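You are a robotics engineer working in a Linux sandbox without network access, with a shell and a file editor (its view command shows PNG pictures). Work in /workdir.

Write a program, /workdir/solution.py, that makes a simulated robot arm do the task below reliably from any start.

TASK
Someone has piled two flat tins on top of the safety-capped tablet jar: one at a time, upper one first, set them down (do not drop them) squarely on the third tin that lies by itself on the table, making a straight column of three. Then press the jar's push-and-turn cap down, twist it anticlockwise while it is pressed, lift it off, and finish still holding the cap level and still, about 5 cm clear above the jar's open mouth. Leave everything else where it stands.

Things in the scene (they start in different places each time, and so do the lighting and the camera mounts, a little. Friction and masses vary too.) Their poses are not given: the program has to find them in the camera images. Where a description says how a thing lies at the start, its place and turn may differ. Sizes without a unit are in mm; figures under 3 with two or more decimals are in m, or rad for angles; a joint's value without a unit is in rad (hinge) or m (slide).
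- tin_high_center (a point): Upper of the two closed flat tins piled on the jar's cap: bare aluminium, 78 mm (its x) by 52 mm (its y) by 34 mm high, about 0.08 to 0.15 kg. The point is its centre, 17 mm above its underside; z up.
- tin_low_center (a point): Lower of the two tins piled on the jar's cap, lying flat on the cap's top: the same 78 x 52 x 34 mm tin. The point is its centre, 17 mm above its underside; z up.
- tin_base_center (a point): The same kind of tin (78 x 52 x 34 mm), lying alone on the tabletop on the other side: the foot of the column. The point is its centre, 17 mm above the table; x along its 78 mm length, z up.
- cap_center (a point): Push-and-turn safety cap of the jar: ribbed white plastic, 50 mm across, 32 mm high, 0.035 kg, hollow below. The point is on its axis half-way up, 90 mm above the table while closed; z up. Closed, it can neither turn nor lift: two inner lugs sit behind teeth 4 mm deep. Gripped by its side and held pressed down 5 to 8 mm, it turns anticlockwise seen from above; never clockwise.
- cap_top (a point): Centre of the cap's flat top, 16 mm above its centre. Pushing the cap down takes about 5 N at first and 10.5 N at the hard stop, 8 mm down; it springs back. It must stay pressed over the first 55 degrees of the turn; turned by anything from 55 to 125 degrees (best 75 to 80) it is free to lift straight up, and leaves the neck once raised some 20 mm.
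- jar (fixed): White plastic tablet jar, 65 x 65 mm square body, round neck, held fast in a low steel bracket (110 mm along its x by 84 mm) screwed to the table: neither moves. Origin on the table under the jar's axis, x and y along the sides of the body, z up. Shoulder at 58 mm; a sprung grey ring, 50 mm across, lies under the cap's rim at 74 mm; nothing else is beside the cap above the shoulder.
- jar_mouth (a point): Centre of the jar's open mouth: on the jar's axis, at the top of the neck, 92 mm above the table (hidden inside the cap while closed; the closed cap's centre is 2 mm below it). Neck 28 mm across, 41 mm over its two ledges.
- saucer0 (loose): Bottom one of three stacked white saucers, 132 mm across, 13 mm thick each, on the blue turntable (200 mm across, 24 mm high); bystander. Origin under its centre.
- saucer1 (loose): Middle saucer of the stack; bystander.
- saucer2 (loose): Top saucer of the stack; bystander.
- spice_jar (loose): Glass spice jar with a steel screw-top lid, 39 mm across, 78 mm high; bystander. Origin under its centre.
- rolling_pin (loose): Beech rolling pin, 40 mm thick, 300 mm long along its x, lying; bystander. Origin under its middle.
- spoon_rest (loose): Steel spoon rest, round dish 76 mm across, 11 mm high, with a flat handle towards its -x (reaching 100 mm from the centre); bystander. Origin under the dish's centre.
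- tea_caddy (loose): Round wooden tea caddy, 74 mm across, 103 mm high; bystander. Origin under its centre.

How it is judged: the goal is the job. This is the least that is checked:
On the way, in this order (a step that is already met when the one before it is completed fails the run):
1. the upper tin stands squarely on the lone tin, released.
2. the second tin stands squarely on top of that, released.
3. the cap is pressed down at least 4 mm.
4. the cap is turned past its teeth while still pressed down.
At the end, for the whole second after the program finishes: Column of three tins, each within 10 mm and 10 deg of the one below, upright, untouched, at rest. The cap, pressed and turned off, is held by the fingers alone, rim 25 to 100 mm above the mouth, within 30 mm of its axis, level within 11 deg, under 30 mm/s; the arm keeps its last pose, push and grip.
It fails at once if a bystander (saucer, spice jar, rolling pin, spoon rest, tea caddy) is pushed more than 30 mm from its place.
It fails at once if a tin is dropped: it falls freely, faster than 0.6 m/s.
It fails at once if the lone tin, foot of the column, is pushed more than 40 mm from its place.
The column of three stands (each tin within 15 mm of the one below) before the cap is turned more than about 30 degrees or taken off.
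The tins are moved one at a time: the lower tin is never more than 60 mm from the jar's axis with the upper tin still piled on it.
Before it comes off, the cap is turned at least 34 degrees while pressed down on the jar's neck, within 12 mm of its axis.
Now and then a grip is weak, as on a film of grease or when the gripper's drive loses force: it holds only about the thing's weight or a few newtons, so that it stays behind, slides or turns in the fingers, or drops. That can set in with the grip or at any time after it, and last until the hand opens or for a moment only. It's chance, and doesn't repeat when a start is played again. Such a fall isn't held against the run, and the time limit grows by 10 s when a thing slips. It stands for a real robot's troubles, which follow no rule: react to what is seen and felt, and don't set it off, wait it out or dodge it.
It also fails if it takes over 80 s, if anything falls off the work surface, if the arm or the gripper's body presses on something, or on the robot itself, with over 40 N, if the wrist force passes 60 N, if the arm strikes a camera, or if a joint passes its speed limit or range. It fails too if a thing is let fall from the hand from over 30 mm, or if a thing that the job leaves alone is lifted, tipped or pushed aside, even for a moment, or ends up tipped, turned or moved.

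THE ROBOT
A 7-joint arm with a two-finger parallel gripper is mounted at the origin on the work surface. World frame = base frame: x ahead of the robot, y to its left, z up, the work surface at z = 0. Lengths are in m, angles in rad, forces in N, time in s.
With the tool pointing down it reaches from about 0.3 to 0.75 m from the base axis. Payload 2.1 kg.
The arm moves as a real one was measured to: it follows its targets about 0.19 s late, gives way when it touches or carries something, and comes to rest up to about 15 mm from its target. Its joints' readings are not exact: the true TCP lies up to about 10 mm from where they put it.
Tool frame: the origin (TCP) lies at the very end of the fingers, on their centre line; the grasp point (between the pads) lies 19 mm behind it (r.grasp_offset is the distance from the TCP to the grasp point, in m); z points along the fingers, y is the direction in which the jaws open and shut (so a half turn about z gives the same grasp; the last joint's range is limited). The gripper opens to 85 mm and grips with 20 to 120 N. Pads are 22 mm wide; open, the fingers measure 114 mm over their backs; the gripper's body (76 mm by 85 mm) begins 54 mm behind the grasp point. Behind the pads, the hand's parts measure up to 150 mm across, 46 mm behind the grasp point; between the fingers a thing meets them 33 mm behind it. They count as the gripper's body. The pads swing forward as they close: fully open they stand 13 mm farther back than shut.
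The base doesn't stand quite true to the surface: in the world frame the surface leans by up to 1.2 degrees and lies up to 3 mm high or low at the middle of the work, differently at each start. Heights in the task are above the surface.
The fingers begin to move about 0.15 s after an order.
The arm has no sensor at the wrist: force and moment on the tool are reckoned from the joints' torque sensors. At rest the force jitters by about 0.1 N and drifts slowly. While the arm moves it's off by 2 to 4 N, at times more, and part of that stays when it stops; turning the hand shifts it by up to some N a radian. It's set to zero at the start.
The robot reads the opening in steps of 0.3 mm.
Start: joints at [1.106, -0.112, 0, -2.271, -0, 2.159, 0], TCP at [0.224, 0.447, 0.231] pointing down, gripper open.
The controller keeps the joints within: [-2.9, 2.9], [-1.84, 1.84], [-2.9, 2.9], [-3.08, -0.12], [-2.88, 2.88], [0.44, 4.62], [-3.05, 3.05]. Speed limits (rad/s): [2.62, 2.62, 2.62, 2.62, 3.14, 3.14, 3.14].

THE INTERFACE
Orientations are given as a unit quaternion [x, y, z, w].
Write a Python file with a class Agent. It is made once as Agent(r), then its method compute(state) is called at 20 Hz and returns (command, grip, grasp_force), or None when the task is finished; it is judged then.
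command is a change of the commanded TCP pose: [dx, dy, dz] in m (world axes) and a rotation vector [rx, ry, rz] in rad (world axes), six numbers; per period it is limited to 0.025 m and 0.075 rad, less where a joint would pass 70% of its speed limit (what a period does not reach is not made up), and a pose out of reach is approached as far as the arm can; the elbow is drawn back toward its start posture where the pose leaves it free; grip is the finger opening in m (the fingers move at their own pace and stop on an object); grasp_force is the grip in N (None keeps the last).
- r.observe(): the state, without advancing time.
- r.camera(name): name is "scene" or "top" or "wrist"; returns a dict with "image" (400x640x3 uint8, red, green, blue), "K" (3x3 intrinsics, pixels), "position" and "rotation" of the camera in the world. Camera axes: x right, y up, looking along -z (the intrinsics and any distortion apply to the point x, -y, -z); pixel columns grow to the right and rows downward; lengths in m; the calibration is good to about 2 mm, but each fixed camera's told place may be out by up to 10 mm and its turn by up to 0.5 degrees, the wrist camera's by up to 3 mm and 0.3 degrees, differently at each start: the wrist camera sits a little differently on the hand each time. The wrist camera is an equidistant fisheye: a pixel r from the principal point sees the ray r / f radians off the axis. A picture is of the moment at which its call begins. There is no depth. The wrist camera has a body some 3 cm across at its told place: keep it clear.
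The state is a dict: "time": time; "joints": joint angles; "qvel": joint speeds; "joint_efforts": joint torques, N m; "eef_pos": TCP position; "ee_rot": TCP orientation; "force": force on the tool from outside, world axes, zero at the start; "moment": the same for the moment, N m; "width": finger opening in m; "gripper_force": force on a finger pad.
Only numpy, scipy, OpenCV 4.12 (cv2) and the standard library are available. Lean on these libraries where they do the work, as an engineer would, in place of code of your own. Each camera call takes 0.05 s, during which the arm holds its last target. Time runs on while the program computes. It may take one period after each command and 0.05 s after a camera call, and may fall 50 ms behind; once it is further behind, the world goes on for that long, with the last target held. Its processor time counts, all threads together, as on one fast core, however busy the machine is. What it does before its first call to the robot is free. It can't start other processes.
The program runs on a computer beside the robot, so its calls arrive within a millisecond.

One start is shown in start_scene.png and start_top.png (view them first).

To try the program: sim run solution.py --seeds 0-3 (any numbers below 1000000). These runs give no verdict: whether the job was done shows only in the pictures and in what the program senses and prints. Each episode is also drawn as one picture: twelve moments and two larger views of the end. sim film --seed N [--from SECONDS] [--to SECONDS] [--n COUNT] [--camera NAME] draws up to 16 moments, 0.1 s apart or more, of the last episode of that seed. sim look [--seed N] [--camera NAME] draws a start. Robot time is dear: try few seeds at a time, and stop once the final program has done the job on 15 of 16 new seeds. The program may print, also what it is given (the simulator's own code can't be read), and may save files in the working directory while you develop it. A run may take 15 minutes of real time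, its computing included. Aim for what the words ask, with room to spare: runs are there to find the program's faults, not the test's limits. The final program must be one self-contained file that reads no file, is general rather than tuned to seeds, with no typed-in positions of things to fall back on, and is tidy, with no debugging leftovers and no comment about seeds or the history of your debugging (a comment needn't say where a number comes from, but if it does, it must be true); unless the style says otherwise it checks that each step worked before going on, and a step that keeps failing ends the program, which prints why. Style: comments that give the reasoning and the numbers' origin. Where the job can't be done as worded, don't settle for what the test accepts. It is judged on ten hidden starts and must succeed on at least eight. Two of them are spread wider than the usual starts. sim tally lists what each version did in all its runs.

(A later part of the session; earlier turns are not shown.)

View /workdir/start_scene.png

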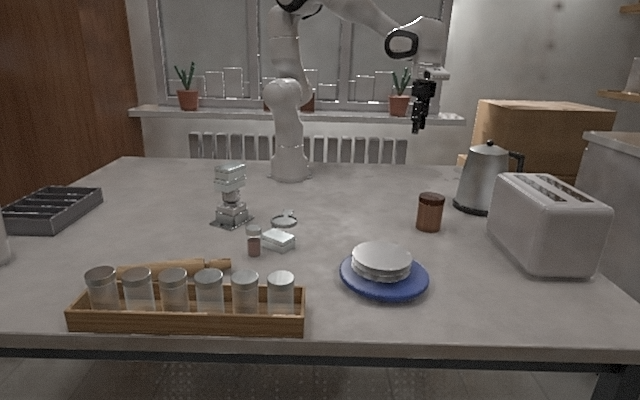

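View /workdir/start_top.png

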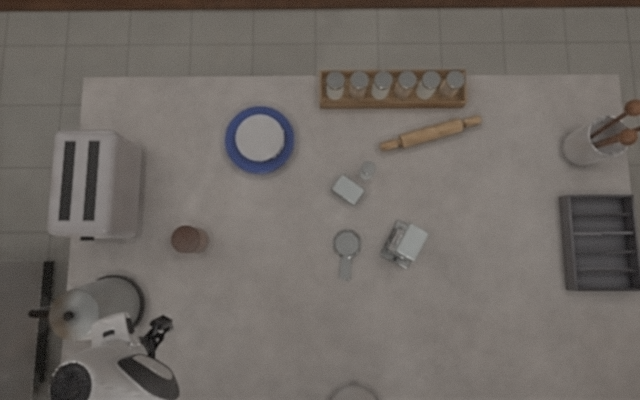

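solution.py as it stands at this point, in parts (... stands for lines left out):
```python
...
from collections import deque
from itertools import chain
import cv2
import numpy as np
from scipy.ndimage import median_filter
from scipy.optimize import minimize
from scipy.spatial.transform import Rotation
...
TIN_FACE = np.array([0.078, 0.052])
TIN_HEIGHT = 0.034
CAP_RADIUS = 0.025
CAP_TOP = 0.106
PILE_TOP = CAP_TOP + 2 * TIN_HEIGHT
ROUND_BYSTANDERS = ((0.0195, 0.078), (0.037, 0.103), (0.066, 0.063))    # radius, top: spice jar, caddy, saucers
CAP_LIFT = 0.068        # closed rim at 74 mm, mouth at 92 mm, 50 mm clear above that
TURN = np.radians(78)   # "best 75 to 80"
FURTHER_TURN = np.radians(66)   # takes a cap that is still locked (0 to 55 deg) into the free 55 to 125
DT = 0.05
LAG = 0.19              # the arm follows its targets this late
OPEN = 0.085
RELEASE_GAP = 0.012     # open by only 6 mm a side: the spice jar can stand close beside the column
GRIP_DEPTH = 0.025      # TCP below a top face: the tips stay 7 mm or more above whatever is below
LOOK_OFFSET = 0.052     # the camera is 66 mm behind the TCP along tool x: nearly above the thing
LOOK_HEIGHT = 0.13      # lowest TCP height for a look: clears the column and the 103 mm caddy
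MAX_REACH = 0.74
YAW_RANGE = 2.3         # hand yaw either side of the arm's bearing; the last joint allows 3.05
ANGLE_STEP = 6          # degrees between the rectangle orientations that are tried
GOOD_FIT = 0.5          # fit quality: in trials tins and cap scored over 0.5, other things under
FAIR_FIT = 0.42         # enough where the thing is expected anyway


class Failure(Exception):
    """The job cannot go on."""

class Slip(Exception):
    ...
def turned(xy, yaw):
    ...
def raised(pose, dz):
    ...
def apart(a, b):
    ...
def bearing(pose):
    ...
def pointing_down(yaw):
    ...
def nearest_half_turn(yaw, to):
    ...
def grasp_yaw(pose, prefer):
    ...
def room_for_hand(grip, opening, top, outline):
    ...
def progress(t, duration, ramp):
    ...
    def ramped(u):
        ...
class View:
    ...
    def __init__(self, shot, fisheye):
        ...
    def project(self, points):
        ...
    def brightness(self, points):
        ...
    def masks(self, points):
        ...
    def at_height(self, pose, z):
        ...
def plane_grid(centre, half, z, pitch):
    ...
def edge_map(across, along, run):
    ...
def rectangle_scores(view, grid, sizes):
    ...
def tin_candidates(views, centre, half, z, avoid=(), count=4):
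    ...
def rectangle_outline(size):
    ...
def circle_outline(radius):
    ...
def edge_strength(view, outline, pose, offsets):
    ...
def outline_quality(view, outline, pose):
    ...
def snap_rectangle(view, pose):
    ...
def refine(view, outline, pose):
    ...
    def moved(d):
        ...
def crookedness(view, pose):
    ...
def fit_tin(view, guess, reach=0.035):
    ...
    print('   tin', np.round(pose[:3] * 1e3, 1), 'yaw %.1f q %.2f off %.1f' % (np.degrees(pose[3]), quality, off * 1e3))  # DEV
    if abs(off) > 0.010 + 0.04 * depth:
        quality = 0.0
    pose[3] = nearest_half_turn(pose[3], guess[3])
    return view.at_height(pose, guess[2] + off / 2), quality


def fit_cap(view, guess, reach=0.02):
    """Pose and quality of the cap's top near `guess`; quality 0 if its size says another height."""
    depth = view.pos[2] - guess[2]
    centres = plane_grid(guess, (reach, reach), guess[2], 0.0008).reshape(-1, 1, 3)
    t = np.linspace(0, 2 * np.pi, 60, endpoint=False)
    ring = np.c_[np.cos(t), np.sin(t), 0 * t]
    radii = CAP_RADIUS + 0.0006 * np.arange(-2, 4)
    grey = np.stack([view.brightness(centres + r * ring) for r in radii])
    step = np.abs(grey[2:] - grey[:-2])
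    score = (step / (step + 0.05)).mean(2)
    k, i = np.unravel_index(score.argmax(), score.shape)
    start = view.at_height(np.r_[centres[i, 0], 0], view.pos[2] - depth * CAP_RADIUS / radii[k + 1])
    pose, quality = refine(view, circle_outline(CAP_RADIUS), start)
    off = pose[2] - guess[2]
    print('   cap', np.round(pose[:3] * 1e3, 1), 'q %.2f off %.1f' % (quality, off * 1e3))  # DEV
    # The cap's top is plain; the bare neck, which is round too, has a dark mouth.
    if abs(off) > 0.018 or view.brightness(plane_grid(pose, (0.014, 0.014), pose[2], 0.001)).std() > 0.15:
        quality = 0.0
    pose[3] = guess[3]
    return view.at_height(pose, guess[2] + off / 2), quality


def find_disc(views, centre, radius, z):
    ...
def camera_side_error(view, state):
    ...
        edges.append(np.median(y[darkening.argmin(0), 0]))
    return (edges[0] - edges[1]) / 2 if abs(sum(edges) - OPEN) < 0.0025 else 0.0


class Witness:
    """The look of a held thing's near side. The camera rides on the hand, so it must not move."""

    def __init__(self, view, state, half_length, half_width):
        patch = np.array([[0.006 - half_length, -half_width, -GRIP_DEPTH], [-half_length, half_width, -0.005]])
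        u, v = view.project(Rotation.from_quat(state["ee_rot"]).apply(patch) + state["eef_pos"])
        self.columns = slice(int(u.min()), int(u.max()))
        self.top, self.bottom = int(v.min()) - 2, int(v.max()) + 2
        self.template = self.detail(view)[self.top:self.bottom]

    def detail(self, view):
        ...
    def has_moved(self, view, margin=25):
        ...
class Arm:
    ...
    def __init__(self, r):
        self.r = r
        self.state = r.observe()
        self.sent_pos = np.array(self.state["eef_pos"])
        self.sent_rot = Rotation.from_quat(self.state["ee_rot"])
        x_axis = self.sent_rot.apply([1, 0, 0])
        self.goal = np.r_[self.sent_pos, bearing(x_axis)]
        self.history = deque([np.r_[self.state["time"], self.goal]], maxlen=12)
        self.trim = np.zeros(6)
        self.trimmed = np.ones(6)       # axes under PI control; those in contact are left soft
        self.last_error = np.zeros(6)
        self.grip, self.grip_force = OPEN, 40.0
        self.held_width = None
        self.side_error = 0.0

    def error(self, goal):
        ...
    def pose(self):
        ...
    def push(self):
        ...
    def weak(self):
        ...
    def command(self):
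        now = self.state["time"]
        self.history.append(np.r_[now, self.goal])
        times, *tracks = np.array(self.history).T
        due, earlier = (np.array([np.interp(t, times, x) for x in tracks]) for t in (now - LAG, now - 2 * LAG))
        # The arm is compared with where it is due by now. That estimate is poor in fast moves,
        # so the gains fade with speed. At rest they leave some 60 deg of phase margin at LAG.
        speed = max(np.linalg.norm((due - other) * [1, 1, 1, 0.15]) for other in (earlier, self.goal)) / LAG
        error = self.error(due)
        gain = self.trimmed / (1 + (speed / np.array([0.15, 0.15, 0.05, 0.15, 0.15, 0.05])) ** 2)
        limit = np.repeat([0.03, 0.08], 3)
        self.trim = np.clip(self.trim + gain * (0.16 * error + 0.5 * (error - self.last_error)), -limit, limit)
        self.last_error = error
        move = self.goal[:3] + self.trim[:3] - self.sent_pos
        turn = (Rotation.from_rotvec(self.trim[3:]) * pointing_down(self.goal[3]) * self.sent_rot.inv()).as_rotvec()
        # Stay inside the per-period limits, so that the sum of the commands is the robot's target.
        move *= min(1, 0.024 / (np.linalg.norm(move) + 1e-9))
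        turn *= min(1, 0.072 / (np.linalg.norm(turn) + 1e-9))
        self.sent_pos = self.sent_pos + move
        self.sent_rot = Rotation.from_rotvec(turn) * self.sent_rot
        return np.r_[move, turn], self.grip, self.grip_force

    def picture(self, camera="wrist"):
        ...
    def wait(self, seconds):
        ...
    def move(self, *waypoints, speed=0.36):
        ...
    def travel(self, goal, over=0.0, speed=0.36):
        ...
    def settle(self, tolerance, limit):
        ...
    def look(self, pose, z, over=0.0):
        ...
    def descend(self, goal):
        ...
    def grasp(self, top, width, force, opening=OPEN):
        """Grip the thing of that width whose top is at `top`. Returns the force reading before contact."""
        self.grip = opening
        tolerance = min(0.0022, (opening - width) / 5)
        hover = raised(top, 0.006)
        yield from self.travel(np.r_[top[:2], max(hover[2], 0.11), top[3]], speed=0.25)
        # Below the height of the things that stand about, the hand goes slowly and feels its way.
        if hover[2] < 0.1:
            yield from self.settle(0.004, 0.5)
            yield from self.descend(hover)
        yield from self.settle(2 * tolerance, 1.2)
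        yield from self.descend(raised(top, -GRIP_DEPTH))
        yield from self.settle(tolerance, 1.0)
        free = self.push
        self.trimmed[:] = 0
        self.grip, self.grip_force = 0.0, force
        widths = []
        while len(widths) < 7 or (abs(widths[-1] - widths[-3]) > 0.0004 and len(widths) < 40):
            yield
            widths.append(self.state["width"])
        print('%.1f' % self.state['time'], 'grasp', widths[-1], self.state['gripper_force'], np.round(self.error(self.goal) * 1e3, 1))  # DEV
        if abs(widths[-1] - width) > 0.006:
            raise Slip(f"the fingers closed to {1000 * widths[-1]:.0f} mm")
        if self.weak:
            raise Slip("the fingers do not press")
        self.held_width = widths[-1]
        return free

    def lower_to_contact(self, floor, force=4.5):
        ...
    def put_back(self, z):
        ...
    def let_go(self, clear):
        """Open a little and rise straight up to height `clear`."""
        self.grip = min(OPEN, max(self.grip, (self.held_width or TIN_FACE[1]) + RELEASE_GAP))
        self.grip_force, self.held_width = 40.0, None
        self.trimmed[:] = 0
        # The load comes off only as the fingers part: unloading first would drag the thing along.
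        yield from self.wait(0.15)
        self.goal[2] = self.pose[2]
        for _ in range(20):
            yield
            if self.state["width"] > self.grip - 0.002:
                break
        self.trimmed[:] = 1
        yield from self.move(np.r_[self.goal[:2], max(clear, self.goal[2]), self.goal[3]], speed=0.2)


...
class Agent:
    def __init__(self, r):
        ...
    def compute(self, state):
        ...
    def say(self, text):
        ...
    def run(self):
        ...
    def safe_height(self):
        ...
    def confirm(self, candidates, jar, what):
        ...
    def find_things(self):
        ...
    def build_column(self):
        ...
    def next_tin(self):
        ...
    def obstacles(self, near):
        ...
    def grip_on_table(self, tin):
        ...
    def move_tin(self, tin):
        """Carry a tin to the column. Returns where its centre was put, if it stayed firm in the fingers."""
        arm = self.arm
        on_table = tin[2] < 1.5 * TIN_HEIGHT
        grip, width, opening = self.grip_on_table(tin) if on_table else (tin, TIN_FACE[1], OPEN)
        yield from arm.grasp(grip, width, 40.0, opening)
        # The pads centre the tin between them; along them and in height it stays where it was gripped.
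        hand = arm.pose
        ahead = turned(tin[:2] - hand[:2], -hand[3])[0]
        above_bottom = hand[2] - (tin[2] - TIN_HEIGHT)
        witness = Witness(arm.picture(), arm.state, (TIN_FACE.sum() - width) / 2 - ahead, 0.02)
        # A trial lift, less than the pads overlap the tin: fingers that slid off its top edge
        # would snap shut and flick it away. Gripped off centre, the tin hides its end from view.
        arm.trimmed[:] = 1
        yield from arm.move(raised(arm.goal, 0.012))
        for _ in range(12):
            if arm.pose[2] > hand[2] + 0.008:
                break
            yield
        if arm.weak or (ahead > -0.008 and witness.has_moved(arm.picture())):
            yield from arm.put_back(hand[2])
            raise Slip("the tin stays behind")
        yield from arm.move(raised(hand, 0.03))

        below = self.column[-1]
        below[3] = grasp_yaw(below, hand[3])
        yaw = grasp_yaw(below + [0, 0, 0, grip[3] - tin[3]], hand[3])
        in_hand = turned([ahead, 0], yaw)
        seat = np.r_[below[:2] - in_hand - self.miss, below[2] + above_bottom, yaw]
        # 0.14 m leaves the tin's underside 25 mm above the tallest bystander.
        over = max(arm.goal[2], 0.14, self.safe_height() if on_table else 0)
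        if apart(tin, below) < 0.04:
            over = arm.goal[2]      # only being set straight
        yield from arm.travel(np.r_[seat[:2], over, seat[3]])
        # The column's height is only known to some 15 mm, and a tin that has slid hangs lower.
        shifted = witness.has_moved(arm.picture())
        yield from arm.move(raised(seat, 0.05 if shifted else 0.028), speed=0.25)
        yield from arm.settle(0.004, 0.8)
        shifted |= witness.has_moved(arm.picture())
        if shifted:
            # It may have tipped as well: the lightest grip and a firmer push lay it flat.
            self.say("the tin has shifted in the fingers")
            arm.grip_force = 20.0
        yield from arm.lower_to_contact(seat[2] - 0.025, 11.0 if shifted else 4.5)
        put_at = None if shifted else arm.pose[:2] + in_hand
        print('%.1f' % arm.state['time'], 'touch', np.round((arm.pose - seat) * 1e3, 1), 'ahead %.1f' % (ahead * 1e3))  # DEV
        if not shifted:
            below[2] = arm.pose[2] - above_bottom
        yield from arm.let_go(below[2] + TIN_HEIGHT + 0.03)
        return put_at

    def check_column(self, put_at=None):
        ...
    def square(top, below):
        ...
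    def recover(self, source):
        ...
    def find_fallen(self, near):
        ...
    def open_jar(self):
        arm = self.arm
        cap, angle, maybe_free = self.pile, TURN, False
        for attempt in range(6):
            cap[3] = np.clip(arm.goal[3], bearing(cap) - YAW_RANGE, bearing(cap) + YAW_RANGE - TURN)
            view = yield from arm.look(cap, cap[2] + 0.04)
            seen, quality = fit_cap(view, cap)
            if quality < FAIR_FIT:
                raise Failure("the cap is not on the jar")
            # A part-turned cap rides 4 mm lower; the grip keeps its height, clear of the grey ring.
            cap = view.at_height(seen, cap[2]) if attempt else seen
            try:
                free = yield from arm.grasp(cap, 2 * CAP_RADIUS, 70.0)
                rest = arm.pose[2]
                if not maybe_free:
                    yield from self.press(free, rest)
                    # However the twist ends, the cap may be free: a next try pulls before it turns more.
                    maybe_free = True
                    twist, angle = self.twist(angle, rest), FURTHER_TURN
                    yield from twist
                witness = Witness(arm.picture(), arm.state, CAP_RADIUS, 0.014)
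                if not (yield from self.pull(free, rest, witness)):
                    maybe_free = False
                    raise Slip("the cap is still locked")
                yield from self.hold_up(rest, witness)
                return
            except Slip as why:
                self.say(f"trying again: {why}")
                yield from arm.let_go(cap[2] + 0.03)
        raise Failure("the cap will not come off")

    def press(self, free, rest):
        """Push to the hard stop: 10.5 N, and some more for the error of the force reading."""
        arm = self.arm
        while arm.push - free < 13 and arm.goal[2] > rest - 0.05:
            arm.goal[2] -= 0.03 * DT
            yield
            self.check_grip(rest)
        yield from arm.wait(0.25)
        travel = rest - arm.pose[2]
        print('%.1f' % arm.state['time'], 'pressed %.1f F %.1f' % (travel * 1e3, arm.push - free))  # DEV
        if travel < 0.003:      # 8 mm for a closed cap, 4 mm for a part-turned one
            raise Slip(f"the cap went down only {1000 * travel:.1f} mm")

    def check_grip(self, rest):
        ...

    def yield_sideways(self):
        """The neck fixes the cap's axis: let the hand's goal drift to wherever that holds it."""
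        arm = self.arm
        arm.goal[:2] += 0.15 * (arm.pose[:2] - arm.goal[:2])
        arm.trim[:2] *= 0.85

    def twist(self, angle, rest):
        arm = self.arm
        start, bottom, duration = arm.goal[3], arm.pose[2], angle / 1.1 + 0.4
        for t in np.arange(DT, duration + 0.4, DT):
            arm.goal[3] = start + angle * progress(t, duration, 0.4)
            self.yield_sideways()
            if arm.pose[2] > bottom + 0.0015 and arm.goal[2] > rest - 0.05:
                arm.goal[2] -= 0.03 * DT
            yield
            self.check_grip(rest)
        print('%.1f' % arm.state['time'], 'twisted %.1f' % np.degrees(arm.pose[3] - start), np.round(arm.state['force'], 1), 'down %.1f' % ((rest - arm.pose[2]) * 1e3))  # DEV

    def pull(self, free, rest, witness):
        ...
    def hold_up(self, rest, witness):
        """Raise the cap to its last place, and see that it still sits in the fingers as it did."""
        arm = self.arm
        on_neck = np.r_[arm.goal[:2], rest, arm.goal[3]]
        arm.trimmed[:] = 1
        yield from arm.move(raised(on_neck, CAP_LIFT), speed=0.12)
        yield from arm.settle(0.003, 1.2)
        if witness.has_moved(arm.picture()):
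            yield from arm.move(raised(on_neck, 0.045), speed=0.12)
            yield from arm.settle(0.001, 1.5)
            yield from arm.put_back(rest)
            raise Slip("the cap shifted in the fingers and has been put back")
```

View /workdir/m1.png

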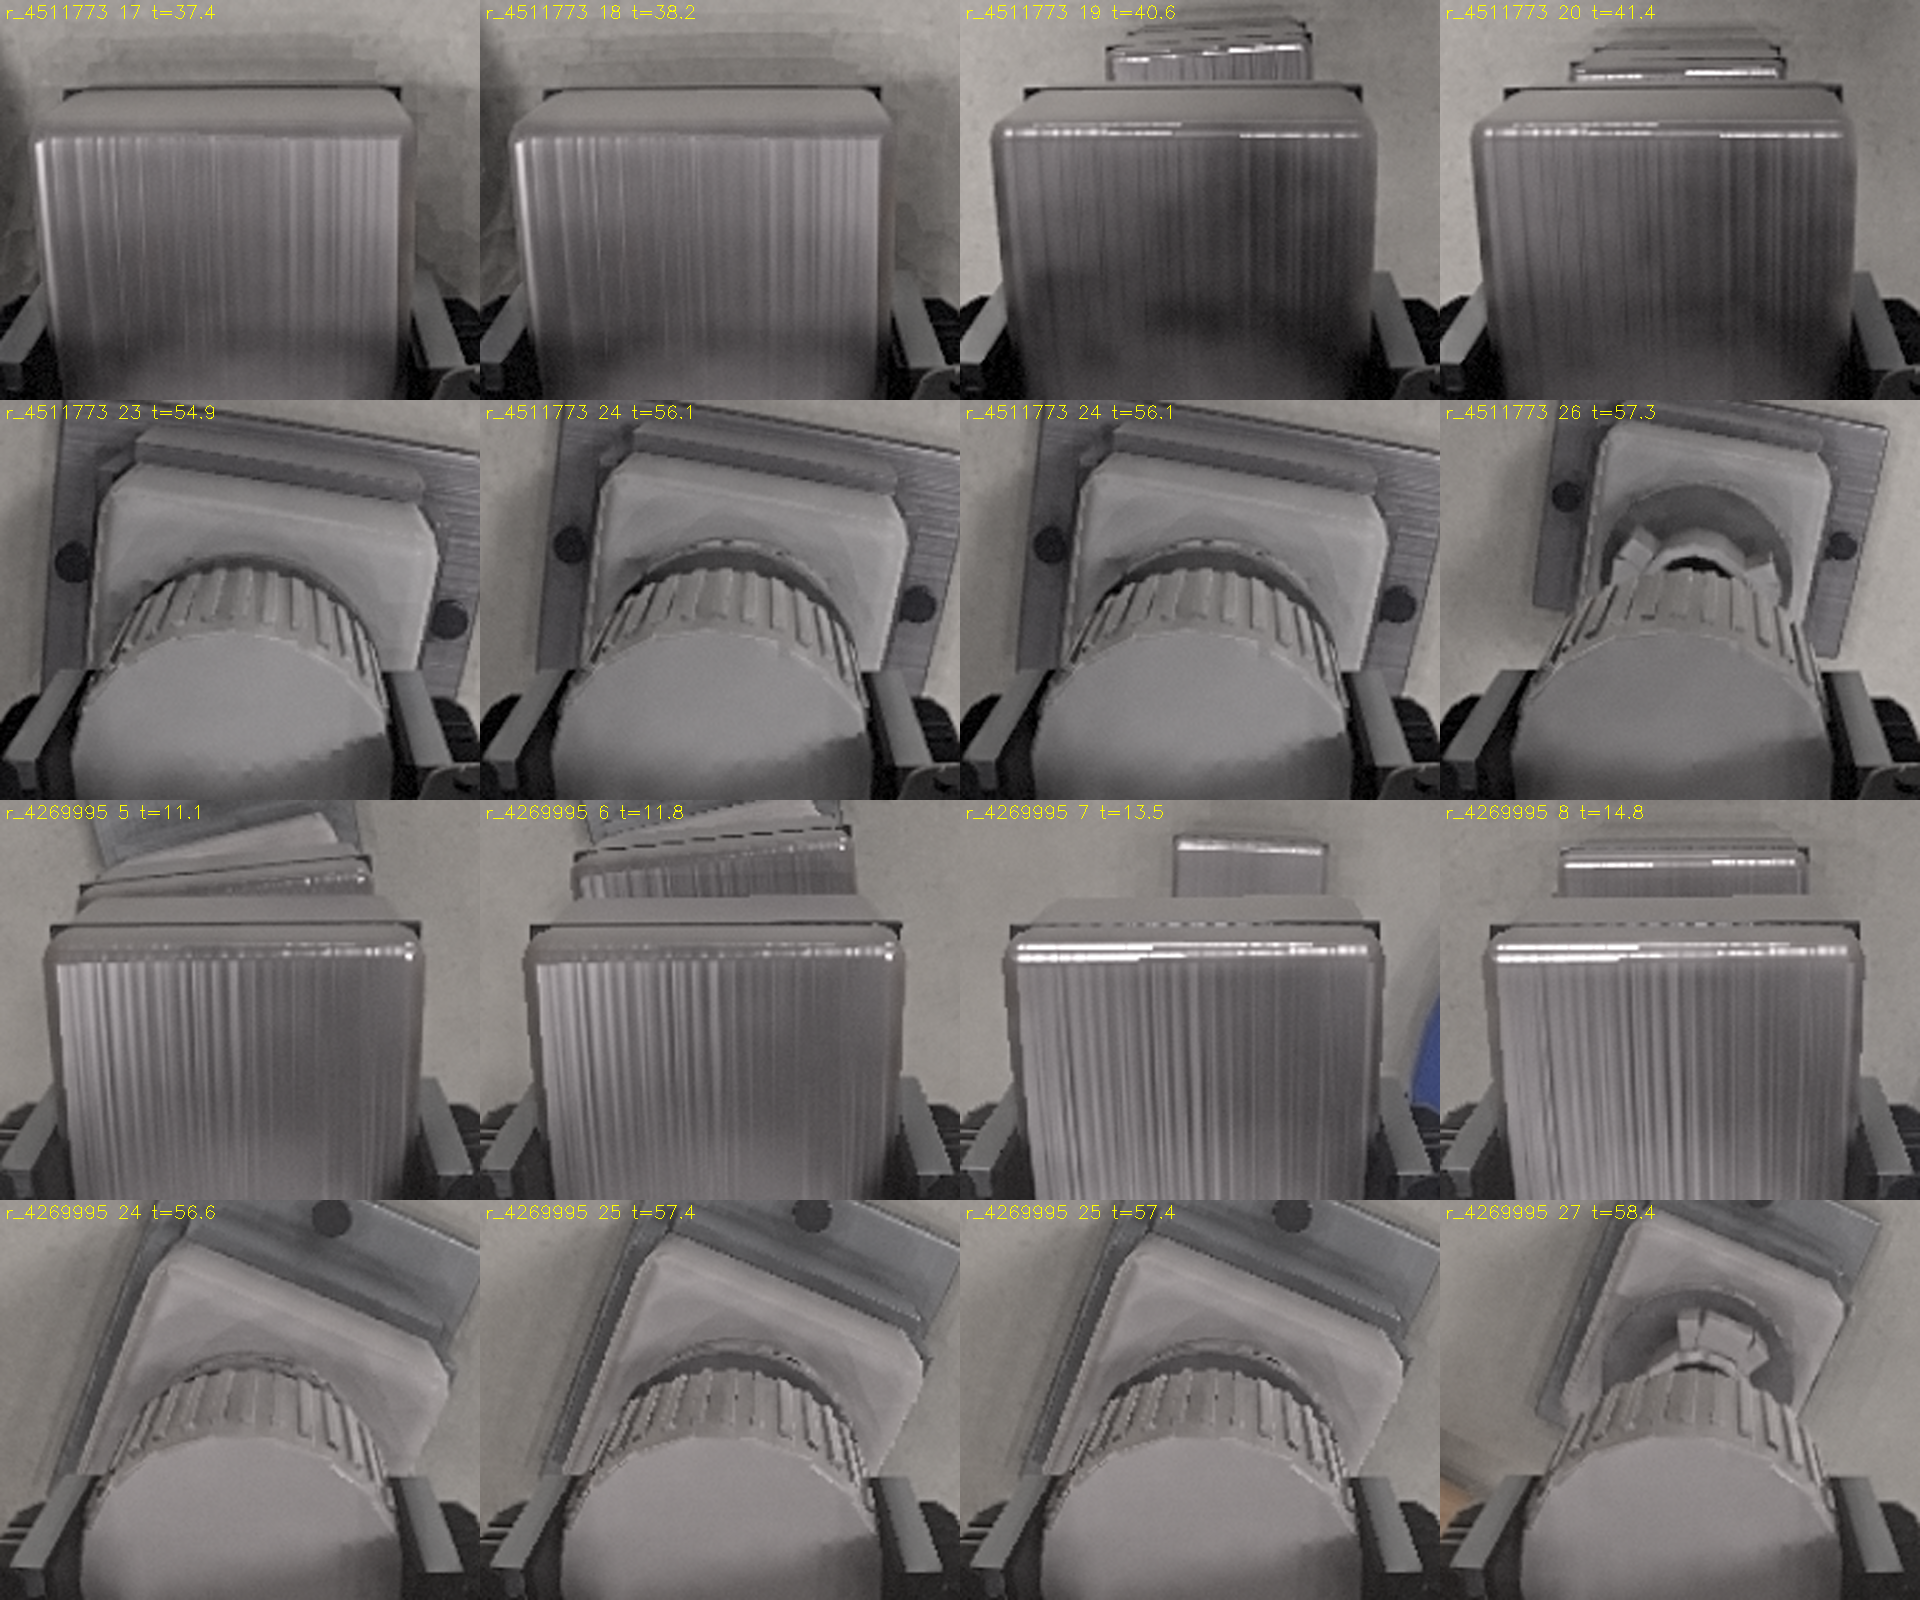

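```bash
cd /workdir; cat > dev/t9.py <<'E'
import sys;sys.path.insert(0,'.')
from solution import *
import pickle,glob
def dark(g): return cv2.GaussianBlur(np.clip(median_filter(g,(11,1))-g,0,.6),(0,0),.8)
def dark2(g): return cv2.GaussianBlur(np.clip(median_filter(g,(11,5))-g,0,.6),(0,0),.8)
def dog(g): return cv2.GaussianBlur(g,(0,0),1)-cv2.GaussianBlur(g,(0,0),3)
G=[]
for f in sorted(glob.glob('dev/d/r_*')):
    if '4178055' in f: continue
    pics=pickle.load(open(f,'rb'))[1]; cur=[]
    for p in pics+[pics[0]]:
        if .046<p[2]['width']<.0495: cur.append(p)
        else:
            if len(cur)>1: G.append([(View(q[1],True),q[2]) for q in cur])
            cur=[]
for name,fn in (('dark',dark),('dark2',dark2),('dog',dog)):
  for hw,dz,m in ((.014,-.005,2),(.010,-.008,0),(.014,-.012,0),(.017,-.014,0)):
    a=[];b=[]
    for g in G:
        v,st=g[0]; u,w=v.project(Rotation.from_quat(st['ee_rot']).apply([[-.019,-hw,-.025],[-.025,hw,dz]])+st['eef_pos'])
        c=slice(int(u.min()),int(u.max())); t,bt=int(w.min())-m,int(w.max())+2
        T=fn(v.grey[:,c])[t:bt]
        for v2,_ in g[1:]:
            M=cv2.matchTemplate(fn(v2.grey[:,c])[t-25:bt+25],T,cv2.TM_CCOEFF_NORMED)[:,0]
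            i=M[23:28].max(); a.append(i); b.append(i-np.r_[M[:22],M[29:]].max())
    print(name,hw,dz,len(a),'corr',np.sort(a)[:4].round(2),'lead',np.sort(b)[:4].round(2))
E
python3 dev/t9.py
```

```text
dark 0.014 -0.005 22 corr [0.35 0.52 0.54 0.62] lead [-0.07  0.22  0.25  0.28]
dark 0.01 -0.008 22 corr [0.61 0.7  0.72 0.73] lead [0.36 0.38 0.4  0.45]
dark 0.014 -0.012 22 corr [0.68 0.7  0.77 0.78] lead [0.42 0.43 0.48 0.51]
dark 0.017 -0.014 22 corr [0.68 0.71 0.71 0.79] lead [0.37 0.52 0.53 0.54]
dark2 0.014 -0.005 22 corr [0.61 0.61 0.64 0.67] lead [0.18 0.28 0.33 0.33]
dark2 0.01 -0.008 22 corr [0.71 0.76 0.77 0.79] lead [0.35 0.39 0.4  0.44]
dark2 0.014 -0.012 22 corr [0.76 0.76 0.79 0.8 ] lead [0.41 0.44 0.45 0.47]
dark2 0.017 -0.014 22 corr [0.76 0.77 0.79 0.83] lead [0.44 0.45 0.49 0.55]
dog 0.014 -0.005 22 corr [0.5  0.58 0.64 0.66] lead [0.31 0.34 0.42 0.45]
dog 0.01 -0.008 22 corr [0.67 0.77 0.77 0.79] lead [0.36 0.36 0.37 0.47]
dog 0.014 -0.012 22 corr [0.73 0.77 0.8  0.8 ] lead [0.52 0.52 0.54 0.57]
dog 0.017 -0.014 22 corr [0.69 0.74 0.77 0.78] lead [0.45 0.57 0.58 0.6 ]
```

```bash
cd /workdir; python3 - <<'E'
s=open('solution.py').read()
def rep(a,b,n=1):
    global s
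    assert s.count(a)>=1,a
    s=s.replace(a,b)
rep('''    def __init__(self, view, state, half_length, half_width):
        patch = np.array([[0.006 - half_length, -half_width, -GRIP_DEPTH], [-half_length, half_width, -0.005]])
''','''    def __init__(self, view, state, half_length, half_width, depth):
        # From just inside the top face to `depth` down the side, with no background in it.
        patch = [[0.006 - half_length, -half_width, -GRIP_DEPTH], [-half_length, half_width, depth - GRIP_DEPTH]]
''')
rep("/ 2 - ahead, 0.02)","/ 2 - ahead, 0.02, 0.02)"); rep("CAP_RADIUS, 0.014)","CAP_RADIUS, 0.014, 0.01)")
rep("(self.held_width or TIN_FACE[1]) + RELEASE_GAP","self.thing_width + RELEASE_GAP")
rep("        self.held_width = None\n        self.side_error = 0.0\n","        self.thing_width = 0.0          # of the thing last reached for\n        self.held_width = None          # the opening while something is held\n        self.side_error = 0.0           # of the wrist camera's told place, along tool y\n")
rep("        self.grip = opening\n","        self.grip, self.thing_width = opening, width\n")
rep("def fit_cap(view, guess, reach=0.02)","def fit_cap(view, guess, reach=0.026)")
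rep("so the gains fade with speed. At rest they leave some 60 deg of phase margin at LAG.","so the gains fade with speed; at rest they are low enough to be stable with that lag.")
rep("# fit quality: in trials tins and cap scored over 0.5, other things under","# fit quality: in trials, tins and cap scored above this, look-alikes of their size below")
rep('''        if witness.has_moved(arm.picture()):
            yield from arm.move(raised(on_neck, 0.045), speed=0.12)
            yield from arm.settle(0.001, 1.5)
            yield from arm.put_back(rest)
            raise Slip("the cap shifted in the fingers and has been put back")
''','''        if not witness.has_moved(arm.picture()):
            return
        if arm.state["time"] > TIME_LIMIT - 14:     # putting it back and taking it again takes 12 s
            raise Failure("the cap has shifted in the fingers, and there is no time to take it again")
        yield from arm.move(raised(on_neck, 0.045), speed=0.12)
        yield from arm.settle(0.001, 1.5)
        yield from arm.put_back(rest)
        raise Slip("the cap shifted in the fingers and has been put back")
''')
rep("DT = 0.05\n","TIME_LIMIT = 80.0\nDT = 0.05\n")
rep('''            raise Slip(f"the cap went down only {1000 * travel:.1f} mm")
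''','''            raise Slip(f"the cap went down only {1000 * travel:.1f} mm")
        self.say(f"cap pressed {1000 * travel:.1f} mm")
''')
rep('''        print('%.1f' % arm.state['time'], 'twisted''','''        self.say(f"hand turned {np.degrees(arm.pose[3] - start):.0f} deg")
        print('%.1f' % arm.state['time'], 'twisted''')
rep('''    def twist(self, angle, rest):
''','''    def twist(self, angle, rest):
        """Turn anticlockwise, pushing harder if the cap starts to rise. The pull shows if it worked."""
''')
open('dev/with_dev.py','w').write(s)
open('solution.py','w').write(''.join(l for l in s.splitlines(True) if '# DEV' not in l))
E
sed -n 1,50p solution.py; sed -n '/^# -* motion/,$p' solution.py; awk 'length>120' solution.py; wc -l solution.py
```

```text
"""Stack the two tins from the jar on the lone tin, then open the push-and-turn cap.

Seeing: tins and cap are grey on a grey table, so they are found by their outlines. A picture
is resampled onto the level plane in which a top face must lie; there the face has its true
size. A survey gives candidates; each is confirmed and measured by the wrist camera from
straight above, where errors of the joint readings are shared by camera and fingers and cancel.

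Moving: the arm is soft and sticks short of its target, so a PI loop trims the command by the
measured pose. Heights are never trusted to the millimetre: things are set down by touch.

Poses are arrays [x, y, z, yaw]; for a thing, the centre of its top face. Units: m, rad, N, s.
The job is a generator that yields once per control period.
"""
from collections import deque
from itertools import chain

import cv2
import numpy as np
from scipy.ndimage import median_filter
from scipy.optimize import minimize
from scipy.spatial.transform import Rotation

cv2.setNumThreads(1)

# Sizes from the task description.
TIN_FACE = np.array([0.078, 0.052])
TIN_HEIGHT = 0.034
CAP_RADIUS = 0.025
CAP_TOP = 0.106
PILE_TOP = CAP_TOP + 2 * TIN_HEIGHT
ROUND_BYSTANDERS = ((0.0195, 0.078), (0.037, 0.103), (0.066, 0.063))    # radius, top: spice jar, caddy, saucers
CAP_LIFT = 0.068        # closed rim at 74 mm, mouth at 92 mm, 50 mm clear above that
TURN = np.radians(78)   # "best 75 to 80"
FURTHER_TURN = np.radians(66)   # takes a cap that is still locked (0 to 55 deg) into the free 55 to 125

TIME_LIMIT = 80.0
DT = 0.05
LAG = 0.19              # the arm follows its targets this late
OPEN = 0.085
RELEASE_GAP = 0.012     # open by only 6 mm a side: the spice jar can stand close beside the column
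GRIP_DEPTH = 0.025      # TCP below a top face: the tips stay 7 mm or more above whatever is below
LOOK_OFFSET = 0.052     # the camera is 66 mm behind the TCP along tool x: nearly above the thing
LOOK_HEIGHT = 0.13      # lowest TCP height for a look: clears the column and the 103 mm caddy
MAX_REACH = 0.74
YAW_RANGE = 2.3         # hand yaw either side of the arm's bearing; the last joint allows 3.05
ANGLE_STEP = 6          # degrees between the rectangle orientations that are tried
GOOD_FIT = 0.5          # fit quality: in trials, tins and cap scored above this, look-alikes of their size below
FAIR_FIT = 0.42         # enough where the thing is expected anyway


# ---------------------------------------------------------------- motion

class Arm:
    """Tracks `goal`, a pose of the downward-pointing hand, and offers the basic motions."""

    def __init__(self, r):
        self.r = r
        self.state = r.observe()
        self.sent_pos = np.array(self.state["eef_pos"])
        self.sent_rot = Rotation.from_quat(self.state["ee_rot"])
        x_axis = self.sent_rot.apply([1, 0, 0])
        self.goal = np.r_[self.sent_pos, bearing(x_axis)]
        self.history = deque([np.r_[self.state["time"], self.goal]], maxlen=12)
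        self.trim = np.zeros(6)
        self.trimmed = np.ones(6)       # axes under PI control; those in contact are left soft
        self.last_error = np.zeros(6)
        self.grip, self.grip_force = OPEN, 40.0
        self.thing_width = 0.0          # of the thing last reached for
        self.held_width = None          # the opening while something is held
        self.side_error = 0.0           # of the wrist camera's told place, along tool y

    def error(self, goal):
        turn = pointing_down(goal[3]) * Rotation.from_quat(self.state["ee_rot"]).inv()
        return np.r_[goal[:3] - self.state["eef_pos"], turn.as_rotvec()]

    @property
    def pose(self):
        return self.goal - self.error(self.goal)[[0, 1, 2, 5]]

    @property
    def push(self):
        """Upward force on the hand. Its zero wanders, so only changes mean anything."""
        return self.state["force"][2]

    @property
    def weak(self):
        return self.state["gripper_force"] < self.grip_force / 4

    def command(self):
        now = self.state["time"]
        self.history.append(np.r_[now, self.goal])
        times, *tracks = np.array(self.history).T
        due, earlier = (np.array([np.interp(t, times, x) for x in tracks]) for t in (now - LAG, now - 2 * LAG))
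        # The arm is compared with where it is due by now. That estimate is poor in fast moves,
        # so the gains fade with speed; at rest they are low enough to be stable with that lag.
        speed = max(np.linalg.norm((due - other) * [1, 1, 1, 0.15]) for other in (earlier, self.goal)) / LAG
        error = self.error(due)
        gain = self.trimmed / (1 + (speed / np.array([0.15, 0.15, 0.05, 0.15, 0.15, 0.05])) ** 2)
        limit = np.repeat([0.03, 0.08], 3)
        self.trim = np.clip(self.trim + gain * (0.16 * error + 0.5 * (error - self.last_error)), -limit, limit)
        self.last_error = error
        move = self.goal[:3] + self.trim[:3] - self.sent_pos
        turn = (Rotation.from_rotvec(self.trim[3:]) * pointing_down(self.goal[3]) * self.sent_rot.inv()).as_rotvec()
        # Stay inside the per-period limits, so that the sum of the commands is the robot's target.
        move *= min(1, 0.024 / (np.linalg.norm(move) + 1e-9))
        turn *= min(1, 0.072 / (np.linalg.norm(turn) + 1e-9))
        self.sent_pos = self.sent_pos + move
        self.sent_rot = Rotation.from_rotvec(turn) * self.sent_rot
        return np.r_[move, turn], self.grip, self.grip_force

    def picture(self, camera="wrist"):
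        view = View(self.r.camera(camera), fisheye=camera == "wrist")
        self.state = self.r.observe()
        if view.fisheye:
            view.pos = view.pos - Rotation.from_quat(self.state["ee_rot"]).apply([0, self.side_error, 0])
        return view

    def wait(self, seconds):
        for _ in range(round(seconds / DT)):
            yield

    def move(self, *waypoints, speed=0.36):
        """Straight legs; each starts as the one before slows down, which rounds the corners."""
        ramp, legs, start, end = 0.4, [], self.goal.copy(), 0.0
        last = start
        for point in waypoints:
            leg = np.asarray(point) - last
            cruise = max(np.linalg.norm(leg[:3]) / speed, abs(leg[3]) / 1.3)
            if cruise > 0.001:
                begin = max(0.0, end - 0.22)
                duration = max(cruise, 0.2) + min(ramp, max(cruise, 0.2))
                legs.append((leg, begin, duration))
                last, end = last + leg, begin + duration
        for t in np.arange(DT, end + DT, DT):
            self.goal = start + sum(leg * progress(t - t0, T, min(ramp, T / 2)) for leg, t0, T in legs)
            yield

    def travel(self, goal, over=0.0, speed=0.36):
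        """Up, across at the greatest of the two heights and `over`, then down."""
        z = max(self.goal[2], goal[2], over)
        yield from self.move(np.r_[self.goal[:2], z, self.goal[3]], np.r_[goal[:2], z, goal[3]], goal, speed=speed)

    def settle(self, tolerance, limit):
        """Wait, for `limit` s at most, until the hand is at its goal and not just swinging through."""
        last = self.pose
        for i in range(round(limit / DT)):
            yield
            error = self.error(self.goal)
            speed, last = np.linalg.norm((self.pose - last)[:3]) / DT, self.pose
            if i >= 3 and np.linalg.norm(error[:3]) < tolerance and np.linalg.norm(error[3:]) < 0.02 and speed < 0.012:
                return

    def look(self, pose, z, over=0.0):
        """A wrist picture from above `pose`, with the TCP at height z."""
        xy = pose[:2] + turned([LOOK_OFFSET, 0], pose[3])
        xy *= min(1, MAX_REACH / np.linalg.norm(xy))
        yield from self.travel(np.r_[xy, z, pose[3]], over)
        yield from self.settle(0.012, 0.5)
        return self.picture()

    def descend(self, goal):
        free = self.push
        for _ in chain(self.move(goal, speed=0.09), self.wait(LAG)):
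            yield
            if self.push - free > 8:
                self.goal[2] = self.pose[2]
                raise Slip("a finger landed on something")

    def grasp(self, top, width, force, opening=OPEN):
        """Grip the thing of that width whose top is at `top`. Returns the force reading before contact."""
        self.grip, self.thing_width = opening, width
        tolerance = min(0.0022, (opening - width) / 5)
        hover = raised(top, 0.006)
        yield from self.travel(np.r_[top[:2], max(hover[2], 0.11), top[3]], speed=0.25)
        # Below the height of the things that stand about, the hand goes slowly and feels its way.
        if hover[2] < 0.1:
            yield from self.settle(0.004, 0.5)
            yield from self.descend(hover)
        yield from self.settle(2 * tolerance, 1.2)
        yield from self.descend(raised(top, -GRIP_DEPTH))
        yield from self.settle(tolerance, 1.0)
        free = self.push
        self.trimmed[:] = 0
        self.grip, self.grip_force = 0.0, force
        widths = []
        while len(widths) < 7 or (abs(widths[-1] - widths[-3]) > 0.0004 and len(widths) < 40):
            yield
            widths.append(self.state["width"])
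        if abs(widths[-1] - width) > 0.006:
            raise Slip(f"the fingers closed to {1000 * widths[-1]:.0f} mm")
        if self.weak:
            raise Slip("the fingers do not press")
        self.held_width = widths[-1]
        return free

    def lower_to_contact(self, floor, force=4.5):
        """Go down slowly until the hand both stalls and feels `force`, or is down at `floor`.

        The force reading alone can jump by as much in free motion.
        """
        self.trimmed[2] = 0
        free, heights = self.push, deque(maxlen=4)
        while self.pose[2] > floor:
            self.goal[2] -= 0.035 * DT
            yield
            heights.append(self.pose[2])
            stalled = heights[0] - heights[-1] < 0.0012 and heights[-1] - self.goal[2] > 0.012
            if stalled:
                self.trimmed[:] = 0
            elif self.push - free < 2:
                self.trimmed[[0, 1, 3, 4, 5]] = 1
            if (stalled and self.push - free > force) or heights[-1] - self.goal[2] > 0.045:
                return

    def put_back(self, z):
        """Return the held thing to where it was gripped at height z; gently, as the cap yields at 5 N."""
        self.goal[2] = self.pose[2]
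        yield from self.lower_to_contact(z + 0.002, 2.5)

    def let_go(self, clear):
        """Open a little and rise straight up to height `clear`."""
        self.grip = min(OPEN, max(self.grip, self.thing_width + RELEASE_GAP))
        self.grip_force, self.held_width = 40.0, None
        self.trimmed[:] = 0
        # The load comes off only as the fingers part: unloading first would drag the thing along.
        yield from self.wait(0.15)
        self.goal[2] = self.pose[2]
        for _ in range(20):
            yield
            if self.state["width"] > self.grip - 0.002:
                break
        self.trimmed[:] = 1
        yield from self.move(np.r_[self.goal[:2], max(clear, self.goal[2]), self.goal[3]], speed=0.2)


# ---------------------------------------------------------------- the job

class Agent:
    def __init__(self, r):
        self.arm = Arm(r)
        self.pile = None        # top of what stands on the jar
        self.column = []        # tops of the tins in the column, from the table up
        self.lost = []          # where tins fell from that are not on the jar or the column
        self.miss = np.zeros(2)  # how far from where the hand put it the camera saw the last tin
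        self.survey = []        # wrist views from high up
        self.job = self.run()

    def compute(self, state):
        arm = self.arm
        arm.state = state
        try:
            if arm.held_width and state["width"] < arm.held_width - 0.008:
                arm.held_width = None
                self.job.throw(Slip("it left the fingers"))
            else:
                next(self.job)
        except StopIteration:
            return None
        except Failure as why:
            self.say(f"giving up: {why}")
            return None
        return arm.command()

    def say(self, text):
        print(f"{self.arm.state['time']:5.1f} s  {text}")

    def run(self):
        yield from self.find_things()
        yield from self.build_column()
        yield from self.open_jar()
        self.say("done: three tins stacked, the cap held above the jar")

    def safe_height(self):
        return max(self.pile[2], 3 * TIN_HEIGHT) + 0.03

    def confirm(self, candidates, jar, what):
        """Look at one candidate after another until one is a tin. `jar` is the top of the pile."""
        best = (0.0, None)
        for guess in candidates:
            # The hand reaches 105 mm from the thing it looks at, the pile 47 mm from the jar's axis.
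            over = max(jar[2], CAP_TOP) + 0.03
            z = max(guess[2] + 0.045, LOOK_HEIGHT if apart(guess, jar) > 0.18 else over)
            view = yield from self.arm.look(guess, z, over)
            pose, quality = fit_tin(view, guess)
            if quality > GOOD_FIT:
                return pose
            best = max(best, (quality, pose), key=lambda fit: fit[0])
        if best[0] < FAIR_FIT:
            raise Failure(f"cannot find {what}")
        return best[1]

    def find_things(self):
        arm = self.arm
        overhead = arm.picture("top")
        # Two high views, left and right, cover the part of the table within the arm's reach.
        for station in ([0.50, 0.14, 0.38, 0.2], [0.54, -0.10, 0.38, 0.0]):
            yield from arm.move(station, speed=0.42)
            yield from arm.wait(0.25)
            self.survey.append(arm.picture())
        arm.side_error = camera_side_error(self.survey[-1], arm.state)
        views = [overhead] + self.survey
        area = (0.52, 0.0), (0.27, 0.44)
        piles, scores = tin_candidates(views, *area, PILE_TOP)
        if scores[0] - scores[1] < 0.08:
            # The way to the lone tin leads past the pile, so any doubt about that is settled first.
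            for pile in piles:
                pile[3] = grasp_yaw(pile, arm.goal[3])
            piles = [(yield from self.confirm(piles, piles[0], "the tins on the jar"))]
        tins, _ = tin_candidates(views, *area, TIN_HEIGHT, avoid=[(piles[0], 0.1)])
        for tin in tins:
            tin[3] = grasp_yaw(tin, nearest_half_turn(piles[0][3], bearing(piles[0])))
        self.column = [(yield from self.confirm(tins, piles[0], "the lone tin"))]
        for pile in piles:
            pile[3] = grasp_yaw(pile, self.column[0][3])
        self.pile = yield from self.confirm(piles, piles[0], "the tins on the jar")

    # ------------------------------------------------------------ tins

    def build_column(self):
        tin = self.pile
        self.pile = raised(tin, -TIN_HEIGHT)
        for _ in range(7):
            try:
                put_at = yield from self.move_tin(tin)
            except Slip as why:
                self.say(f"trying again: {why}")
                tin = yield from self.recover(tin)
            else:
                tin = yield from self.check_column(put_at)
            if len(self.column) == 3:
                return
            if tin is None:
                tin = yield from self.next_tin()
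        raise Failure("the tins will not stack")

    def next_tin(self):
        if self.lost:
            return (yield from self.find_fallen(self.lost.pop()))
        self.pile[3] = grasp_yaw(self.pile, self.column[-1][3])
        view = yield from self.arm.look(self.pile, self.pile[2] + 0.045)
        tin, quality = fit_tin(view, self.pile)
        self.pile = raised(tin if quality > FAIR_FIT else self.pile, -TIN_HEIGHT)
        if quality > FAIR_FIT:
            return tin
        return (yield from self.find_fallen(self.pile))

    def obstacles(self, near):
        """(top, outline) of the things that stand up from the table around `near`."""
        tin, disc = rectangle_outline(TIN_FACE)[0].reshape(-1, 2), circle_outline(1.0)[0].reshape(-1, 2)
        things = [(top, tin) for top in self.column]
        things.append((self.pile, tin if self.pile[2] > CAP_TOP + TIN_HEIGHT / 2 else CAP_RADIUS * disc))
        things.append((np.r_[self.pile[:2], 0.058, 0], 0.042 * disc))   # the jar's square body, roughly
        for radius, z in ROUND_BYSTANDERS:
            top = find_disc(self.survey, near, radius, z)
            if top is not None:
                things.append((top, radius * disc))
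        return things

    def grip_on_table(self, tin):
        """Pose, width and opening of a grip on a fallen tin that leaves the hand room.

        Across its width and near its middle is best; end to end leaves only 3.5 mm at each pad.
        """
        things = self.obstacles(tin)
        options = [(tin + np.r_[turned([d, 0], tin[3]), 0, 0], TIN_FACE[1], 0.070)
                   for d in (0, 0.012, -0.012, 0.024, -0.024)]
        yaw = grasp_yaw(tin + [0, 0, 0, np.pi / 2], tin[3])
        options += [(np.r_[tin[:2] + turned([d, 0], yaw), tin[2], yaw], TIN_FACE[0], OPEN) for d in (0, 0.012, -0.012)]
        gaps = [min(room_for_hand(grip, opening, *thing) for thing in things) for grip, _, opening in options]
        best = np.argmax(np.minimum(gaps, 0.008))
        if gaps[best] < 0:
            raise Failure("there is no room for the hand beside the fallen tin")
        return options[best]

    def move_tin(self, tin):
        """Carry a tin to the column. Returns where its centre was put, if it stayed firm in the fingers."""
        arm = self.arm
        on_table = tin[2] < 1.5 * TIN_HEIGHT
        grip, width, opening = self.grip_on_table(tin) if on_table else (tin, TIN_FACE[1], OPEN)
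        yield from arm.grasp(grip, width, 40.0, opening)
        # The pads centre the tin between them; along them and in height it stays where it was gripped.
        hand = arm.pose
        ahead = turned(tin[:2] - hand[:2], -hand[3])[0]
        above_bottom = hand[2] - (tin[2] - TIN_HEIGHT)
        witness = Witness(arm.picture(), arm.state, (TIN_FACE.sum() - width) / 2 - ahead, 0.02, 0.02)
        # A trial lift, less than the pads overlap the tin: fingers that slid off its top edge
        # would snap shut and flick it away. Gripped off centre, the tin hides its end from view.
        arm.trimmed[:] = 1
        yield from arm.move(raised(arm.goal, 0.012))
        for _ in range(12):
            if arm.pose[2] > hand[2] + 0.008:
                break
            yield
        if arm.weak or (ahead > -0.008 and witness.has_moved(arm.picture())):
            yield from arm.put_back(hand[2])
            raise Slip("the tin stays behind")
        yield from arm.move(raised(hand, 0.03))

        below = self.column[-1]
        below[3] = grasp_yaw(below, hand[3])
        yaw = grasp_yaw(below + [0, 0, 0, grip[3] - tin[3]], hand[3])
        in_hand = turned([ahead, 0], yaw)
        seat = np.r_[below[:2] - in_hand - self.miss, below[2] + above_bottom, yaw]
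        # 0.14 m leaves the tin's underside 25 mm above the tallest bystander.
        over = max(arm.goal[2], 0.14, self.safe_height() if on_table else 0)
        if apart(tin, below) < 0.04:
            over = arm.goal[2]      # only being set straight
        yield from arm.travel(np.r_[seat[:2], over, seat[3]])
        # The column's height is only known to some 15 mm, and a tin that has slid hangs lower.
        shifted = witness.has_moved(arm.picture())
        yield from arm.move(raised(seat, 0.05 if shifted else 0.028), speed=0.25)
        yield from arm.settle(0.004, 0.8)
        shifted |= witness.has_moved(arm.picture())
        if shifted:
            # It may have tipped as well: the lightest grip and a firmer push lay it flat.
            self.say("the tin has shifted in the fingers")
            arm.grip_force = 20.0
        yield from arm.lower_to_contact(seat[2] - 0.025, 11.0 if shifted else 4.5)
        put_at = None if shifted else arm.pose[:2] + in_hand
        if not shifted:
            below[2] = arm.pose[2] - above_bottom
        yield from arm.let_go(below[2] + TIN_HEIGHT + 0.03)
        return put_at

    def check_column(self, put_at=None):
        """Look at the column after a tin has left the hand near it. Returns a tin to be set straight."""
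        arm = self.arm
        below = self.column[-1]
        view = yield from arm.look(below, max(below[2] + TIN_HEIGHT + 0.05, LOOK_HEIGHT))
        arm.grip = OPEN
        steps = range(1, -len(self.column), -1)
        fits = []
        for step in steps:
            fits.append((*fit_tin(view, raised(below, step * TIN_HEIGHT)), step))
            if fits[-1][1] > GOOD_FIT:
                break
        top, quality, step = max(fits, key=lambda fit: fit[1])
        if quality < FAIR_FIT:
            raise Failure("cannot make out the column")
        top = view.at_height(top, below[2] + step * TIN_HEIGHT)
        if step < 1:
            # The tin is not on top, and it may have taken another one with it.
            self.lost += [below.copy() for _ in range(1 - step)]
            del self.column[len(self.column) + step - 1:]
            if self.column and not self.square(top, self.column[-1]):
                self.say("the column was knocked")
                return top
            self.column.append(top)
            return None
        if put_at is not None:
            # Most of the miss comes from the calibration and will recur.
            self.miss = np.clip(0.8 * (top[:2] - put_at), -0.006, 0.006)
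        self.say(f"tin {len(self.column) + 1} is {1000 * apart(top, below):.1f} mm and "
                 f"{np.degrees(abs(top[3] - below[3])):.1f} deg from the one below")
        if not self.square(top, below):
            return top
        self.column.append(top)
        return None

    @staticmethod
    def square(top, below):
        """Two thirds of the allowed 10 mm and 10 deg; the rest is for the measurement."""
        return apart(top, below) < 0.0065 and abs(nearest_half_turn(top[3], below[3]) - below[3]) < np.radians(6.5)

    def recover(self, source):
        """After a slip, find out where the tin is. Returns it, or None if it is stacked or lost."""
        arm = self.arm
        where = arm.pose
        yield from arm.let_go(max(source[2] + 0.02, LOOK_HEIGHT))
        if apart(where, source) < 0.07 and apart(source, self.column[-1]) > 0.05:
            view = yield from arm.look(source, max(source[2] + 0.045, LOOK_HEIGHT),
                                       self.safe_height() if apart(source, self.pile) < 0.2 else 0)
            tin, quality = fit_tin(view, source)
            if quality > FAIR_FIT:
                return tin
        if apart(where, self.column[-1]) < 0.11:
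            return (yield from self.check_column())
        self.lost.append(where)
        return None

    def find_fallen(self, near):
        """Search the table around the place where a tin was lost."""
        arm = self.arm
        arm.grip = OPEN
        views = []
        for side in (0.06, -0.06):
            station = np.r_[near[:2] + turned([-0.02, side], bearing(near)), 0, bearing(near)]
            views.append((yield from arm.look(station, 0.32)))
        self.survey += views
        tins, _ = tin_candidates(views, near, (0.18, 0.24), TIN_HEIGHT,
                                 avoid=[(self.column[0], 0.045), (self.pile, 0.06)], count=3)
        for tin in tins:
            tin[3] = grasp_yaw(tin, self.column[-1][3])
        return (yield from self.confirm(tins, self.pile, "the fallen tin lying flat"))

    # ------------------------------------------------------------ cap

    def open_jar(self):
        arm = self.arm
        cap, angle, maybe_free = self.pile, TURN, False
        for attempt in range(6):
            cap[3] = np.clip(arm.goal[3], bearing(cap) - YAW_RANGE, bearing(cap) + YAW_RANGE - TURN)
            view = yield from arm.look(cap, cap[2] + 0.04)
            seen, quality = fit_cap(view, cap)
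            if quality < FAIR_FIT:
                raise Failure("the cap is not on the jar")
            # A part-turned cap rides 4 mm lower; the grip keeps its height, clear of the grey ring.
            cap = view.at_height(seen, cap[2]) if attempt else seen
            try:
                free = yield from arm.grasp(cap, 2 * CAP_RADIUS, 70.0)
                rest = arm.pose[2]
                if not maybe_free:
                    yield from self.press(free, rest)
                    # However the twist ends, the cap may be free: a next try pulls before it turns more.
                    maybe_free = True
                    twist, angle = self.twist(angle, rest), FURTHER_TURN
                    yield from twist
                witness = Witness(arm.picture(), arm.state, CAP_RADIUS, 0.014, 0.01)
                if not (yield from self.pull(free, rest, witness)):
                    maybe_free = False
                    raise Slip("the cap is still locked")
                yield from self.hold_up(rest, witness)
                return
            except Slip as why:
                self.say(f"trying again: {why}")
                yield from arm.let_go(cap[2] + 0.03)
        raise Failure("the cap will not come off")

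    def press(self, free, rest):
        """Push to the hard stop: 10.5 N, and some more for the error of the force reading."""
        arm = self.arm
        while arm.push - free < 13 and arm.goal[2] > rest - 0.05:
            arm.goal[2] -= 0.03 * DT
            yield
            self.check_grip(rest)
        yield from arm.wait(0.25)
        travel = rest - arm.pose[2]
        if travel < 0.003:      # 8 mm for a closed cap, 4 mm for a part-turned one
            raise Slip(f"the cap went down only {1000 * travel:.1f} mm")
        self.say(f"cap pressed {1000 * travel:.1f} mm")

    def check_grip(self, rest):
        if self.arm.weak:
            raise Slip("the grip on the cap has gone weak")
        if rest - self.arm.pose[2] > 0.013:     # the cap itself has only 8 mm of travel
            raise Slip("the fingers slide down the cap")

    def yield_sideways(self):
        """The neck fixes the cap's axis: let the hand's goal drift to wherever that holds it."""
        arm = self.arm
        arm.goal[:2] += 0.15 * (arm.pose[:2] - arm.goal[:2])
        arm.trim[:2] *= 0.85

    def twist(self, angle, rest):
        """Turn anticlockwise, pushing harder if the cap starts to rise. The pull shows if it worked."""
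        arm = self.arm
        start, bottom, duration = arm.goal[3], arm.pose[2], angle / 1.1 + 0.4
        for t in np.arange(DT, duration + 0.4, DT):
            arm.goal[3] = start + angle * progress(t, duration, 0.4)
            self.yield_sideways()
            if arm.pose[2] > bottom + 0.0015 and arm.goal[2] > rest - 0.05:
                arm.goal[2] -= 0.03 * DT
            yield
            self.check_grip(rest)
        self.say(f"hand turned {np.degrees(arm.pose[3] - start):.0f} deg")

    def pull(self, free, rest, witness):
        """Lift until the cap is about to leave the neck (at 20 mm). False if the lugs hold it back."""
        arm = self.arm
        checks = [rest + 0.008, rest + 0.016]
        while checks:
            arm.goal[2] += 0.05 * DT
            if arm.pose[2] < rest + 0.004:
                self.yield_sideways()
            yield
            # Moving freely at this speed the arm lags by under 20 mm.
            if arm.goal[2] - arm.pose[2] > 0.036 or arm.push - free < -16:
                return False
            slipping = arm.weak
            if arm.pose[2] > checks[0]:
                del checks[0]
                slipping |= witness.has_moved(arm.picture())
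            if slipping:
                yield from arm.put_back(rest)
                raise Slip("the cap stays behind")
        return True

    def hold_up(self, rest, witness):
        """Raise the cap to its last place, and see that it still sits in the fingers as it did."""
        arm = self.arm
        on_neck = np.r_[arm.goal[:2], rest, arm.goal[3]]
        arm.trimmed[:] = 1
        yield from arm.move(raised(on_neck, CAP_LIFT), speed=0.12)
        yield from arm.settle(0.003, 1.2)
        if not witness.has_moved(arm.picture()):
            return
        if arm.state["time"] > TIME_LIMIT - 14:     # putting it back and taking it again takes 12 s
            raise Failure("the cap has shifted in the fingers, and there is no time to take it again")
        yield from arm.move(raised(on_neck, 0.045), speed=0.12)
        yield from arm.settle(0.001, 1.5)
        yield from arm.put_back(rest)
        raise Slip("the cap shifted in the fingers and has been put back")
955 solution.py
```

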